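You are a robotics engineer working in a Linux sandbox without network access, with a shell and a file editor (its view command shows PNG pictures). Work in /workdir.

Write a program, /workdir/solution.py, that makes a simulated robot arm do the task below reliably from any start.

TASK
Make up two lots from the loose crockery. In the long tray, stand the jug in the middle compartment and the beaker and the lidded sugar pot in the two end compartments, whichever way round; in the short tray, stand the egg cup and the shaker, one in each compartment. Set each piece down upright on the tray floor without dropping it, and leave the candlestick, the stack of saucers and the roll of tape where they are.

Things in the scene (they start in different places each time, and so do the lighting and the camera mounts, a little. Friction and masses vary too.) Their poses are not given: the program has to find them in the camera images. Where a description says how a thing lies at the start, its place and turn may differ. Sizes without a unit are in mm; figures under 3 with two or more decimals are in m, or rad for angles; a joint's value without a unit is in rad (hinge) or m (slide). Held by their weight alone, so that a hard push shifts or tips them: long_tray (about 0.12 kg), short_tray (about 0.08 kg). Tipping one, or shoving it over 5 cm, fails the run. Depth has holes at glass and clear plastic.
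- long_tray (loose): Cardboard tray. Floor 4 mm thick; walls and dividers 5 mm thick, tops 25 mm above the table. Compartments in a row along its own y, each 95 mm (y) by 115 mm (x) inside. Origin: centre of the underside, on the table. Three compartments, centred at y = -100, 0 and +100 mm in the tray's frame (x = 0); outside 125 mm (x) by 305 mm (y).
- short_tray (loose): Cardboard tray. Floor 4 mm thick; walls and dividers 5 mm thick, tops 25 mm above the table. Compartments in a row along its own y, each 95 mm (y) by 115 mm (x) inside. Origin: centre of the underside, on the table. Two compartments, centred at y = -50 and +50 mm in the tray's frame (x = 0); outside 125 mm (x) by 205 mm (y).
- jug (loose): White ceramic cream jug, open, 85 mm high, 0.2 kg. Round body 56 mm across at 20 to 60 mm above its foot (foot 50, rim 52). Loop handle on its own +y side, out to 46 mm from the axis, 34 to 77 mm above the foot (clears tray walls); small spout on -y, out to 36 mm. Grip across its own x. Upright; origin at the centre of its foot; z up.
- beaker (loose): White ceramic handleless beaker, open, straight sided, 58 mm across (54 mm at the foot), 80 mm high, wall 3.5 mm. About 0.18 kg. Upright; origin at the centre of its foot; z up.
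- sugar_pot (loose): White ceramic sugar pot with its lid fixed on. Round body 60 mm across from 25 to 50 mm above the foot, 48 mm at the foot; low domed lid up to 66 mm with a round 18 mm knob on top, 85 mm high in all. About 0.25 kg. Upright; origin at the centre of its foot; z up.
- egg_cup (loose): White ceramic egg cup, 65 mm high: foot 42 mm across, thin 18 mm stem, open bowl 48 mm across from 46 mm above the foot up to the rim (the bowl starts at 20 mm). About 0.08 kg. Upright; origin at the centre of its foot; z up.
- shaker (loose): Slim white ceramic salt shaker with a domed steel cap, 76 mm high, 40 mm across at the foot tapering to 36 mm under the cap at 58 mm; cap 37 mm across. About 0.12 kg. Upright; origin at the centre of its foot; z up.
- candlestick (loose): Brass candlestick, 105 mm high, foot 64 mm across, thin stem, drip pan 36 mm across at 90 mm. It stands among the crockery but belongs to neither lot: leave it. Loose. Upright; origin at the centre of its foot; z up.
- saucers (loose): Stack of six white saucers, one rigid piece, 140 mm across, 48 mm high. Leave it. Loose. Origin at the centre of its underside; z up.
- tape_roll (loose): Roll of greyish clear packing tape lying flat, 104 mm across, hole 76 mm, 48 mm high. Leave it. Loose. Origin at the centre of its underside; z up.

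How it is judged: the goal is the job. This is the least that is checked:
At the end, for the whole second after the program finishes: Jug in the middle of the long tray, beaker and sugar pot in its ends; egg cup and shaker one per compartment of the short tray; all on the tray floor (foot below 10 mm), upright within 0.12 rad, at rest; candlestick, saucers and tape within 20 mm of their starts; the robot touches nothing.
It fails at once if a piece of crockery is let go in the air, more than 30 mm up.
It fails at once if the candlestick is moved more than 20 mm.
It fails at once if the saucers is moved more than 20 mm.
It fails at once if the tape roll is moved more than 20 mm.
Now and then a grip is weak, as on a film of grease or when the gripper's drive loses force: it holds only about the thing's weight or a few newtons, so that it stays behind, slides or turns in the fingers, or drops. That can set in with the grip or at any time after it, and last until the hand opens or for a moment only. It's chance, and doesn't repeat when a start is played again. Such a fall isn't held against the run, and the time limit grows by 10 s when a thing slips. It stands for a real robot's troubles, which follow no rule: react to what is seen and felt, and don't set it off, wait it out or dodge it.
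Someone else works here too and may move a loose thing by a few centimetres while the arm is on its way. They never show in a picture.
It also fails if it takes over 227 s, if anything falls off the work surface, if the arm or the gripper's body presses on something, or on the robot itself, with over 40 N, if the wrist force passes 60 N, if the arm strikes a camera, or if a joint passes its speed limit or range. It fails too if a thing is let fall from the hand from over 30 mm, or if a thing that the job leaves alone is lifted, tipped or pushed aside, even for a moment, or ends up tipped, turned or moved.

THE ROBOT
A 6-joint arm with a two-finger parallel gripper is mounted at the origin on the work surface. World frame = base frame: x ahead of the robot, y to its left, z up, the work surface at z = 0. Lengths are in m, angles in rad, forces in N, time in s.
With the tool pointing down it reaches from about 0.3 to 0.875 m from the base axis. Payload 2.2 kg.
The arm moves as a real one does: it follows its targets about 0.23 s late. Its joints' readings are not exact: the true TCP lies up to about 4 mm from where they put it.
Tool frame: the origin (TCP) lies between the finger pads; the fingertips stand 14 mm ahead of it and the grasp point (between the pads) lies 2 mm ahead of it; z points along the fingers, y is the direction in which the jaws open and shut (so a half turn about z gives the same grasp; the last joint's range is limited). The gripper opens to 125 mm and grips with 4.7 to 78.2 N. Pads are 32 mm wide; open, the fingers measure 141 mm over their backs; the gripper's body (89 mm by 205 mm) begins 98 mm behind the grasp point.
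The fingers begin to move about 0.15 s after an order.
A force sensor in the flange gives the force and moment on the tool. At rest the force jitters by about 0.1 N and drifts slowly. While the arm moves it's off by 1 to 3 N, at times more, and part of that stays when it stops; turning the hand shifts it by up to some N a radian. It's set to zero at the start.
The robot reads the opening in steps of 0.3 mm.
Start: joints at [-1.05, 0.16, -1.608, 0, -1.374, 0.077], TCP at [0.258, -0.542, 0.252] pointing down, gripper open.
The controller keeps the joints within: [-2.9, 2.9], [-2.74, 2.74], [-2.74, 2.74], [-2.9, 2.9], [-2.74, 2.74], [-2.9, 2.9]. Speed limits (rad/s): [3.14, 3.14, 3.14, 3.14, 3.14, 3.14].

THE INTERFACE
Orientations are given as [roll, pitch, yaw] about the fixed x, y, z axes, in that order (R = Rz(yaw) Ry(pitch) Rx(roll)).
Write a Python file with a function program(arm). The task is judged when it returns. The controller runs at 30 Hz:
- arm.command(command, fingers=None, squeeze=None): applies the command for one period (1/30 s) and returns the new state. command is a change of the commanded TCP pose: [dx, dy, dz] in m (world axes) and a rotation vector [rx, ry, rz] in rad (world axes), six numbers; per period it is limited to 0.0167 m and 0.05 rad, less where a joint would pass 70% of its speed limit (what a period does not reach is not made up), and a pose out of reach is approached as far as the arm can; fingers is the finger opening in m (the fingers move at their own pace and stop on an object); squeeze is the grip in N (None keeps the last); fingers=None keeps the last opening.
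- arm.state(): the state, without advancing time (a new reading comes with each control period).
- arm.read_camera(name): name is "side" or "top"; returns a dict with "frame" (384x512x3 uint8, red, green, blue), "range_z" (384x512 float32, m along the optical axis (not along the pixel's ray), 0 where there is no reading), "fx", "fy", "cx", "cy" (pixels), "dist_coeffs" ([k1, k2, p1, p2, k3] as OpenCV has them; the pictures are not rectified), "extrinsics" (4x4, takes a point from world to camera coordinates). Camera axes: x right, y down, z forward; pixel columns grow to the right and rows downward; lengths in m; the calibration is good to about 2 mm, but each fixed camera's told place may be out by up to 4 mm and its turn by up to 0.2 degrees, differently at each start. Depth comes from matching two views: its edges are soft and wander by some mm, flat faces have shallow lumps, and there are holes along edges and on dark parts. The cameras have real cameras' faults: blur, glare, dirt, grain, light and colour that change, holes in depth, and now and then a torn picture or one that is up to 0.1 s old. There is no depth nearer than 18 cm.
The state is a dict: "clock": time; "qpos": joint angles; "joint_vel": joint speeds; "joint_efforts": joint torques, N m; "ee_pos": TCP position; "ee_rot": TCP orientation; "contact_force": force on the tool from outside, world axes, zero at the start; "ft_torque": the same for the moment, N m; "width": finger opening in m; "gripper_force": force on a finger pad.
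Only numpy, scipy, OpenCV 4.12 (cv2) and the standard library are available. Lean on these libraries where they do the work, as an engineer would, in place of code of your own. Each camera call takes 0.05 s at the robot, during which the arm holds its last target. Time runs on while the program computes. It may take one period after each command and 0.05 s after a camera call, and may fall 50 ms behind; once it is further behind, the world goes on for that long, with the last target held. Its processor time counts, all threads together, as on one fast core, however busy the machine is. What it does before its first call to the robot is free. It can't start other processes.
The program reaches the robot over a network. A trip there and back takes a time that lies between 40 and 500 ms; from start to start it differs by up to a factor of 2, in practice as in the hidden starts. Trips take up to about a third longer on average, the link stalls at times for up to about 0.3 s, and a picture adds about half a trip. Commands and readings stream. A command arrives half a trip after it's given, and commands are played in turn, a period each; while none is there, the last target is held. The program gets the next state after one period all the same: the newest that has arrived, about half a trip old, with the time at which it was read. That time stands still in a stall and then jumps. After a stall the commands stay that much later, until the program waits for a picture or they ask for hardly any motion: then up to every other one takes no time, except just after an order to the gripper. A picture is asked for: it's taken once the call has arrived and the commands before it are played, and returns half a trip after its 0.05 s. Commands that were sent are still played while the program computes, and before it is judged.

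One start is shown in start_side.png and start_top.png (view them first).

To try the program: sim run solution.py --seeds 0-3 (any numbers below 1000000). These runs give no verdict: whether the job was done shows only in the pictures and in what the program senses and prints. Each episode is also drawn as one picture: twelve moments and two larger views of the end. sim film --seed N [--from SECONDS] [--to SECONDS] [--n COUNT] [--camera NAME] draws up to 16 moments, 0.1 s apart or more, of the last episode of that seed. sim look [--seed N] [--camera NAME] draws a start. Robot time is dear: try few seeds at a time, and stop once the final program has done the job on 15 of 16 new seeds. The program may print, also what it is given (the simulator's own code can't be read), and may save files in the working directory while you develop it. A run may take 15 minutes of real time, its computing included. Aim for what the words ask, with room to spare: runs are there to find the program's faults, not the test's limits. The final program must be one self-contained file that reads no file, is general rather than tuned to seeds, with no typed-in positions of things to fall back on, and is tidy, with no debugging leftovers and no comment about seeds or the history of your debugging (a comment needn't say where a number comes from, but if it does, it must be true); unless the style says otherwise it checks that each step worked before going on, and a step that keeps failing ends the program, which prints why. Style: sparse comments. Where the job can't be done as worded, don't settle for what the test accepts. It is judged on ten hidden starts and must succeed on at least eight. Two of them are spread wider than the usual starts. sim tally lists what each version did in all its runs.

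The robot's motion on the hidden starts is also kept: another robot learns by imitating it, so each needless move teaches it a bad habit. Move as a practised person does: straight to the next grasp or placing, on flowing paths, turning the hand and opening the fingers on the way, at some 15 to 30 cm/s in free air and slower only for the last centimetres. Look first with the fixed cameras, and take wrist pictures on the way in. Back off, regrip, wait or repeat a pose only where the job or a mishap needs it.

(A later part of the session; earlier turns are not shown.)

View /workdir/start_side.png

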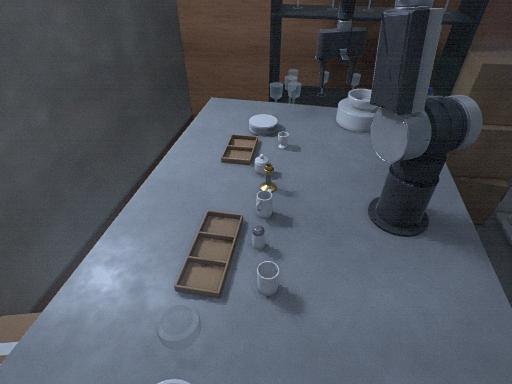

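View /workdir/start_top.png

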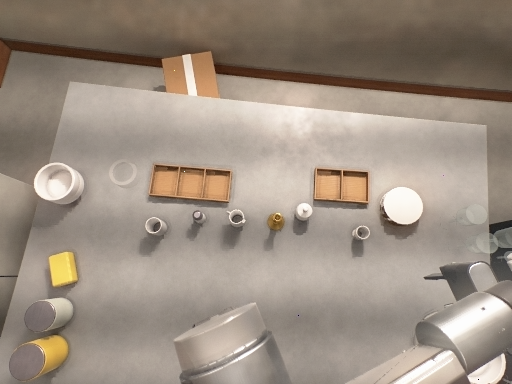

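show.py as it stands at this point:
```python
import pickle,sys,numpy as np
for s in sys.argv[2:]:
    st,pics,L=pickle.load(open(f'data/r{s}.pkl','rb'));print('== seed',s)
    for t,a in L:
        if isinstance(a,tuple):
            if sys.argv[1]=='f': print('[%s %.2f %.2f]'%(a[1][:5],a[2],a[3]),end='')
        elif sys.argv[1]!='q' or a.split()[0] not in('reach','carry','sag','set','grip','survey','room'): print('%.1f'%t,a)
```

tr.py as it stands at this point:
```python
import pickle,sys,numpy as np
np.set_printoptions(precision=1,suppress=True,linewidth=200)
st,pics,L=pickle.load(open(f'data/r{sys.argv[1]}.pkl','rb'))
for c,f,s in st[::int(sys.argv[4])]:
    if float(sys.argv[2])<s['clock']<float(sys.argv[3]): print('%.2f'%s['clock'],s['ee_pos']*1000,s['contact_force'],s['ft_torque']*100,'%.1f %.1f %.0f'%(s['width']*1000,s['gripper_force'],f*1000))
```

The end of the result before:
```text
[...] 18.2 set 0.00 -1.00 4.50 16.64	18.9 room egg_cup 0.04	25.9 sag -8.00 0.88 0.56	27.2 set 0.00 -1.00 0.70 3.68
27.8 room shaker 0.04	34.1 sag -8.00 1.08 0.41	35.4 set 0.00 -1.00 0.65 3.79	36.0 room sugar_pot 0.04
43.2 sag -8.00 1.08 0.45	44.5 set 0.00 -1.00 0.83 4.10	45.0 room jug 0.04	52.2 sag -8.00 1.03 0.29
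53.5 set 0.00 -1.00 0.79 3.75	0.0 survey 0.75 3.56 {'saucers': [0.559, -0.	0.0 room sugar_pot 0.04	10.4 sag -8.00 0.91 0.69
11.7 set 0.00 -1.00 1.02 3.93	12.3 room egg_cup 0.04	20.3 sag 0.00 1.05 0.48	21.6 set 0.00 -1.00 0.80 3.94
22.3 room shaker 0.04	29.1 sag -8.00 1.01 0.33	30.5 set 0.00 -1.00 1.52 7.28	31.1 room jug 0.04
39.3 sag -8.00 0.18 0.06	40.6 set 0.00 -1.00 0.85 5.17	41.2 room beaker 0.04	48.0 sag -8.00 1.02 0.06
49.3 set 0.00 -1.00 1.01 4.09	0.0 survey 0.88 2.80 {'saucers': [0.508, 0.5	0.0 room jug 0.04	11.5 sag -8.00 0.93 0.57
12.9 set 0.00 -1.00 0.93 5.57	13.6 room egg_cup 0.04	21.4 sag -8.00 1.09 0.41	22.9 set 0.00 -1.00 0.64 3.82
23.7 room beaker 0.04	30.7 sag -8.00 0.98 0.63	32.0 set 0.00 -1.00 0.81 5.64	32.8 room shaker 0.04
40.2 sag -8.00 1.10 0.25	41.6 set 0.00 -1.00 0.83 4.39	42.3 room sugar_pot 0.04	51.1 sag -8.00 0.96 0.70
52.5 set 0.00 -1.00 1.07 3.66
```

```bash
cd /workdir; python3 show.py f 8 | head -12; python3 show.py f 9 | head -22; python3 tr.py 9 6.2 9.5 3;  python3 tr.py 9 14 19 4; python3 tr.py 8 3 4.2 4;python3 tr.py 9 21.6 22.4 4
```

View /workdir/pics/film_25_9.png

```text
== seed 8
0.0 survey 0.84 6.40 {'saucers': [0.61, -0.493], 'long_tray': [0.617, 0.185], 'short_tray': [0.522, -0.256], 'sugar_pot': [0.465, 0.064], 'jug': [0.329, -0.329], 'beaker': [0.339, 0.4], 'shaker': [0.466, -0.08], 'candlestick': [0.381, -0.057], 'egg_cup': [0.395, 0.224], 'tape_roll': [0.61, 0.512]}
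0.0 room jug 0.04
0.0 reach [ 0.329 -0.329  0.133 -2.356  0.   ] 0.10
[jug 0.97 0.81][sauce 0.85 0.93][long_ 0.87 0.99][short 0.73 0.90][sugar 0.94 0.90][beake 0.90 0.91][shake 0.87 0.83][candl 0.96 0.88][egg_c 0.82 0.91]6.1 grip jug 53.16 12.99 [-2.031  5.151  1.715]
6.1 carry jug ('long_tray', 1) -1.31 0.04 [ 0.617  0.185  0.091 -1.309  0.   ]
[long_ 0.95 0.73][sauce 0.88 0.97][short 0.86 0.85][sugar 0.96 0.93][beake 0.93 0.95][shake 1.00 0.86][candl 0.98 0.78][egg_c 0.86 0.93]9.7 sag 0.00 1.06 0.57
10.9 set 0.00 -1.00 0.75 3.99
11.6 room sugar_pot 0.04
11.6 reach [ 0.465  0.064  0.121 -1.309  0.   ] 0.10
[sugar 0.93 0.93][sauce 0.54 0.02][long_ 0.99 0.86][short 1.33 0.08][jug 0.79 0.72]13.9   REFIT jug 0.79 0.95 0.77 [-9. 16.] 0.00
[beake 0.86 0.91][shake 0.95 0.79][candl 0.95 0.75][egg_c 0.82 0.94]15.7 grip sugar_pot 59.34 13.00 [-0.843  0.846  1.954]
== seed 9
0.0 survey 0.73 2.48 {'saucers': [0.564, -0.514], 'long_tray': [0.604, -0.241], 'short_tray': [0.57, 0.222], 'sugar_pot': [0.428, 0.125], 'shaker': [0.447, 0.344], 'jug': [0.452, -0.018], 'candlestick': [0.372, 0.243], 'beaker': [0.37, -0.294], 'egg_cup': [0.452, -0.214], 'tape_roll': [0.518, 0.46]}
0.0 room beaker 0.04
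0.0 reach [ 0.37  -0.294  0.119 -1.127  0.   ] 0.10
[beake 0.79 0.88]4.7   REFIT beaker 0.79 0.80 0.88 [3. 1.] 0.00
[sauce 0.96 0.95][long_ 0.74 0.97][short 0.92 0.99][sugar 0.98 0.94][shake 0.98 0.95][jug 0.95 0.89][candl 1.00 0.91][egg_c 0.87 0.95]6.5 grip beaker 58.65 13.00 [ 0.327 -0.44   0.756]
6.5 carry beaker ('long_tray', 0) -1.13 0.04 [ 0.618 -0.34   0.095 -1.127  0.   ]
8.5 MISHAP the beaker slipped out of the hand
[sauce 0.94 0.76][long_ 0.80 1.39][short 0.85 1.98][sugar 0.93 1.86][shake 0.93 1.95][jug 0.86 1.70][candl 0.96 1.77][egg_c 0.76 1.07]10.7   REFIT egg_cup 0.76 0.79 0.52 [2. 0.] 0.00
10.7 SPOT 1.19 [ 0.374 -0.28 ]
10.7 FOUND beaker 0.80 0.48 [ 0.377 -0.287] 0.00 0.00 0.00 0.00
10.7 room beaker 0.04
10.7 reach [ 0.377 -0.287  0.119 -1.127  0.   ] 0.10
[beake 0.77 0.86]12.8   REFIT beaker 0.77 0.78 0.86 [ 0. -1.] 0.00
[sauce 0.94 0.97][long_ 0.75 0.97][short 0.93 0.99][sugar 0.97 0.96][shake 1.00 0.98][jug 0.92 0.91][candl 0.94 0.87][egg_c 0.85 0.96]14.6 grip beaker 56.59 13.00 [0.409 0.236 1.509]
14.6 carry beaker ('long_tray', 0) -1.13 0.04 [ 0.618 -0.34   0.095 -1.127  0.   ]
[long_ 0.78 0.88][sauce 0.94 0.70][short 0.91 0.99][sugar 1.01 0.93][shake 1.01 0.95][jug 0.97 0.93][candl 1.04 0.91][egg_c 0.87 0.89]17.0 sag -8.00 1.02 0.47
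18.2 set 0.00 -1.00 4.50 16.64
18.9 room egg_cup 0.04
18.9 reach [ 0.452 -0.214  0.103 -1.127  0.   ] 0.09
[egg_c 0.76 0.83]21.2   REFIT egg_cup 0.76 0.76 0.85 [0. 5.] 0.00
[sauce 0.99 0.22][long_ 0.69 0.84][short 0.91 1.00][sugar 0.97 0.90][shake 0.96 0.97][jug 0.95 0.92][candl 1.03 0.87][beake 0.92 0.75]22.9 grip egg_cup 45.28 12.79 [-0.395  0.055  0.997]
6.24 [ 369.5 -294.9   57. ] [-0.1 -0.4 -0.2] [ 0.5 -0.5 -1.1] 98.8 0.0 44
6.35 [ 369.5 -294.9   56.7] [-0.2 -0.5 -0.1] [ 0.   0.4 -0.4] 74.4 0.0 44
6.45 [ 369.5 -295.    56.6] [ 0.1 -0.8  0.9] [-17.1  14.9  -1.8] 58.7 13.0 44
6.59 [ 369.5 -294.9   56.6] [-0.1  0.5  1.8] [ 4.4  6.5 -0.8] 58.7 13.0 44
6.66 [ 369.5 -294.9   56.5] [-0.1 -0.2  1.3] [-0.2 -0.1 -2.2] 58.7 13.0 44
6.76 [ 369.5 -294.9   56.5] [ 0.2 -0.1  1.5] [ 2.9  1.2 -1.8] 58.7 13.0 44
6.84 [ 369.5 -294.9   56.4] [ 0.1 -0.2  1.6] [-1.2 -2.1 -1.3] 58.7 13.0 44
6.92 [ 369.5 -294.9   56.3] [ 0.2 -0.4  1.5] [-1.1 -5.  -2.3] 58.7 13.0 44
7.08 [ 369.5 -294.9   56.3] [ 0.1 -0.4  1.5] [-2.5 -5.3 -1.2] 58.7 13.0 44
7.17 [ 368.8 -294.4   56.5] [ 0.9 -0.8 -2.3] [ -4.4 -10.1  -0.5] 58.7 13.0 44
7.28 [ 366.3 -292.7   62.1] [-0.5 -0.9 -4.1] [-0.5  5.2 -1.3] 56.6 13.0 44
7.36 [ 366.9 -293.1   70.6] [-0.8 -1.5 -2.8] [-0.7  7.6 -0.9] 56.6 13.0 44
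7.46 [ 369.3 -294.6   84.6] [-0.4 -0.  -1.2] [-3.2  0.2  0.6] 56.3 13.0 44
7.53 [ 370.4 -295.    93.2] [-1.1 -0.7 -2.1] [-1.1  8.3  0.7] 56.3 13.0 44
7.67 [ 378.6 -296.6  105.1] [-2.4 -0.3  0.3] [ 1.2 15.6  0.5] 44.9 0.0 44
7.77 [ 390.7 -299.1  110.9] [-1.6  0.7  0.1] [-0.5  9.9  1. ] 44.2 0.0 44
7.88 [ 412.8 -303.2  116.4] [-1.9  0.1 -1.9] [0.6 6.5 0.8] 43.9 0.0 44
7.94 [ 426.2 -305.7  118.6] [-1.1  0.4 -0.6] [-1.   4.   0.6] 43.9 0.0 44
8.06 [ 454.8 -311.1  121.5] [1.2 0.6 0.2] [-0.2  1.4  1.1] 43.9 0.0 44
8.18 [ 484.7 -316.5  122.8] [-0.3 -0.7 -0.5] [-0.  -0.9  0.8] 43.9 0.0 44
8.24 [ 500.4 -319.5  122.7] [ 4.3 -1.  -0.2] [ -7.6 -28.2  -0.2] 43.9 0.0 44
8.38 [ 514.1 -321.2  121.7] [ 0.5 -0.3 -0.7] [-1.  -8.3  1.2] 43.9 0.0 44
8.48 [ 516.7 -321.7  122.4] [-0.1 -0.6 -0.1] [ 0.2 -2.2  0.3] 43.9 0.0 44
8.58 [ 518.  -322.2  123.3] [-0.9  0.  -0.3] [-0.8 -1.3  0.6] 43.9 0.0 44
8.68 [ 518.5 -322.4  123.6] [-0.5 -0.1 -0.2] [-1.1  0.3  1.3] 43.9 0.0 44
8.78 [ 518.8 -322.4  123.5] [-0.2  0.1 -0.1] [-0.2  0.5  0. ] 43.9 0.0 44
8.88 [ 518.9 -322.5  123.4] [-0.2  0.2 -0.3] [-0.4 -0.5  1. ] 43.9 0.0 44
8.97 [ 519.1 -322.4  123.4] [-0.4  0.  -0.2] [-0.8  0.3  0.3] 43.9 0.0 44
9.07 [ 519.1 -322.4  123.3] [-0.4 -0.1 -0.5] [-1.7 -0.7  0.5] 43.9 0.0 44
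9.17 [ 518.7 -322.2  123.9] [-0.2  0.3 -0.6] [-1.6 -1.9  0.7] 43.9 0.0 44
9.28 [ 518.  -321.8  129.4] [-0.2 -0.2 -2.2] [-0.4  2.6 -0.2] 43.9 0.0 44
9.38 [ 519.5 -322.6  139.1] [-0.5  0.1 -0.1] [-2.1  0.1 -0.1] 43.9 0.0 44
9.46 [ 520.2 -323.   145.1] [-0.5 -0.7 -0.1] [-1.8 -0.8 -0.4] 43.9 0.0 44
14.08 [ 376.4 -287.8   62. ] [-0.5  0.3  0.7] [-1.4 -0.4  0.3] 101.9 0.0 44
14.20 [ 376.3 -287.8   58.6] [-0.4 -0.4 -0.2] [-0.   0.9 -0.6] 101.9 0.0 44
14.34 [ 376.4 -287.8   57.1] [ 0.4 -0.1 -0.4] [-0.5  0.  -0.8] 96.0 0.0 44
14.46 [ 376.1 -288.    56.8] [-2.1 -1.3  1. ] [-28.2  51.1   5.6] 67.6 1.1 44
14.59 [ 376.5 -287.9   56.6] [-0.   0.   1.8] [12.4 -2.8  0.3] 56.6 13.0 44
14.75 [ 376.5 -287.9   56.6] [-0.3 -0.   2.2] [9.4 5.  0.1] 56.6 13.0 44
14.88 [ 376.6 -287.9   56.6] [-0.5  0.4  3. ] [12.9  7.  -0.3] 56.6 13.0 44
14.98 [ 376.5 -287.9   56.6] [-0.2  0.4  3.9] [13.8  2.9 -1.1] 56.6 13.0 44
15.14 [ 376.5 -287.9   56.6] [-0.   0.7  4.5] [17.4  7.5 -1.1] 56.6 13.0 44
15.25 [ 376.1 -287.6   56.7] [ 1.3 -1.4 -3.1] [-12.4 -17.2  -0.9] 56.6 13.0 44
15.39 [ 372.8 -285.4   64.2] [-1.8 -0.2 -4.8] [4.9 7.6 0.4] 56.6 13.0 44
15.55 [ 376.6 -287.8   85.9] [-0.3 -0.1 -2.1] [-3.6 -2.1 -0.6] 56.6 13.0 44
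15.65 [ 378.  -288.5   96.5] [-1.5  0.2 -1.3] [ 2.9 11.2 -1. ] 56.6 13.0 44
15.81 [ 391.3 -291.8  108.5] [-2.7 -1.2 -1.3] [ 1.1 11.1  0.2] 56.6 13.0 44
15.94 [ 414.6 -297.   115.4] [-1.7 -0.1 -1.2] [ 3.9 10.6  1.5] 56.6 13.0 44
16.06 [ 441.5 -303.1  119.6] [-1.  -0.  -1.3] [0.4 3.7 0.4] 56.6 13.0 44
16.22 [ 481.3 -311.9  122.3] [-1.3 -0.9 -3. ] [0.9 1.5 0.1] 56.6 13.0 44
16.33 [ 511.5 -318.5  122.6] [ 0.1 -0.3 -2. ] [-0.1  1.   0.1] 56.6 13.0 44
17.08 [ 615.4 -340.2   95.8] [-0.  -0.4 -2.3] [ 1.3 -2.1  0.7] 56.6 13.0 44
17.30 [ 617.1 -340.5   95.9] [-0.4 -0.7 -2.3] [-0.   0.2  1.2] 56.6 13.0 44
17.39 [ 617.1 -340.6   95.6] [-0.6 -0.4 -2.6] [1.  0.5 0.2] 56.6 13.0 44
17.48 [ 617.2 -340.6   95.5] [-0.6 -0.1 -1.8] [ 1.2 -0.5 -0.2] 56.6 13.0 44
17.69 [ 617.8 -340.9   94.7] [-0.5 -0.6 -1.5] [ 1.7  3.3 -1. ] 56.6 13.0 44
17.82 [ 619.6 -341.8   89.7] [ 0.2 -0.5 -1.4] [-2.9 -6.7  1. ] 56.6 13.0 44
17.94 [ 617.8 -340.9   79.1] [-0.2 -0.5 -1.7] [3.  2.3 0.2] 56.6 13.0 44
18.07 [ 616.9 -340.5   69.1] [-0.1 -0.6 -2.5] [1.3 1.7 0.2] 56.6 13.0 44
18.16 [ 617.2 -340.6   65.1] [-1.3 -0.2 -2.6] [ 0.8 -0.9  0. ] 56.6 13.0 44
18.35 [ 618.1 -341.1   64.5] [-3.5  2.9 14. ] [80.5 99.4 -3.1] 56.6 13.0 83
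18.49 [ 618.1 -341.1   64.5] [-4.6  3.7 16.6] [ 94.9 122.   -3. ] 56.6 13.0 83
18.62 [ 618.1 -341.1   64.5] [-4.7  3.5 17.2] [ 98.3 128.6  -3.3] 56.6 13.0 83
18.76 [ 618.1 -341.1   64.5] [-4.6  4.  17.1] [ 98.1 129.1  -2.8] 56.6 13.0 83
18.88 [ 617.8 -341.1   62.2] [ 0.   0.9 -1.2] [ 1.2 -0.9 -0.6] 67.6 0.0 83
3.07 [ 265.1 -521.4  255.6] [-3.1 -3.2  0.4] [-7.2  4.6  2.8] 100.2 0.0 100
3.21 [ 273.7 -497.1  247.3] [-0.2  1.5  0.8] [-2.4  1.   2. ] 100.2 0.0 100
3.35 [ 283.3 -469.2  234.8] [ 0.   1.  -0.9] [-0.8  1.4  3.4] 100.2 0.0 100
3.48 [ 292.6 -442.2  220.9] [-2.7  3.   0.1] [0.3 1.7 4.6] 100.2 0.0 100
3.62 [ 301.9 -415.   205.3] [-2.3  2.5  2.1] [0.3 2.  6.2] 100.2 0.0 100
21.68 [ 451.6 -214.8  103.1] [-0.3 -0.1  0.1] [-0.1  0.1  0.5] 91.9 0.0 92
21.79 [ 451.7 -214.9  102.5] [-0.3 -0.2  0.7] [ 0.6  1.2 -0.5] 91.9 0.0 92
21.94 [ 452.2 -215.    95.9] [-0.  -0.4  0.9] [-0.5 -1.   0.5] 91.9 0.0 92
22.08 [ 451.1 -214.6   81.9] [-0.6 -0.3 -0.1] [0.4 0.8 0.1] 91.9 0.0 92
22.18 [ 450.7 -214.5   72.6] [-0.5 -0.6  0.6] [-1.   0.4  0.3] 91.9 0.0 34
22.32 [ 450.9 -214.5   63.2] [-1.4  0.  -0.1] [-1.2  0.1  0.2] 91.9 0.0 34
```

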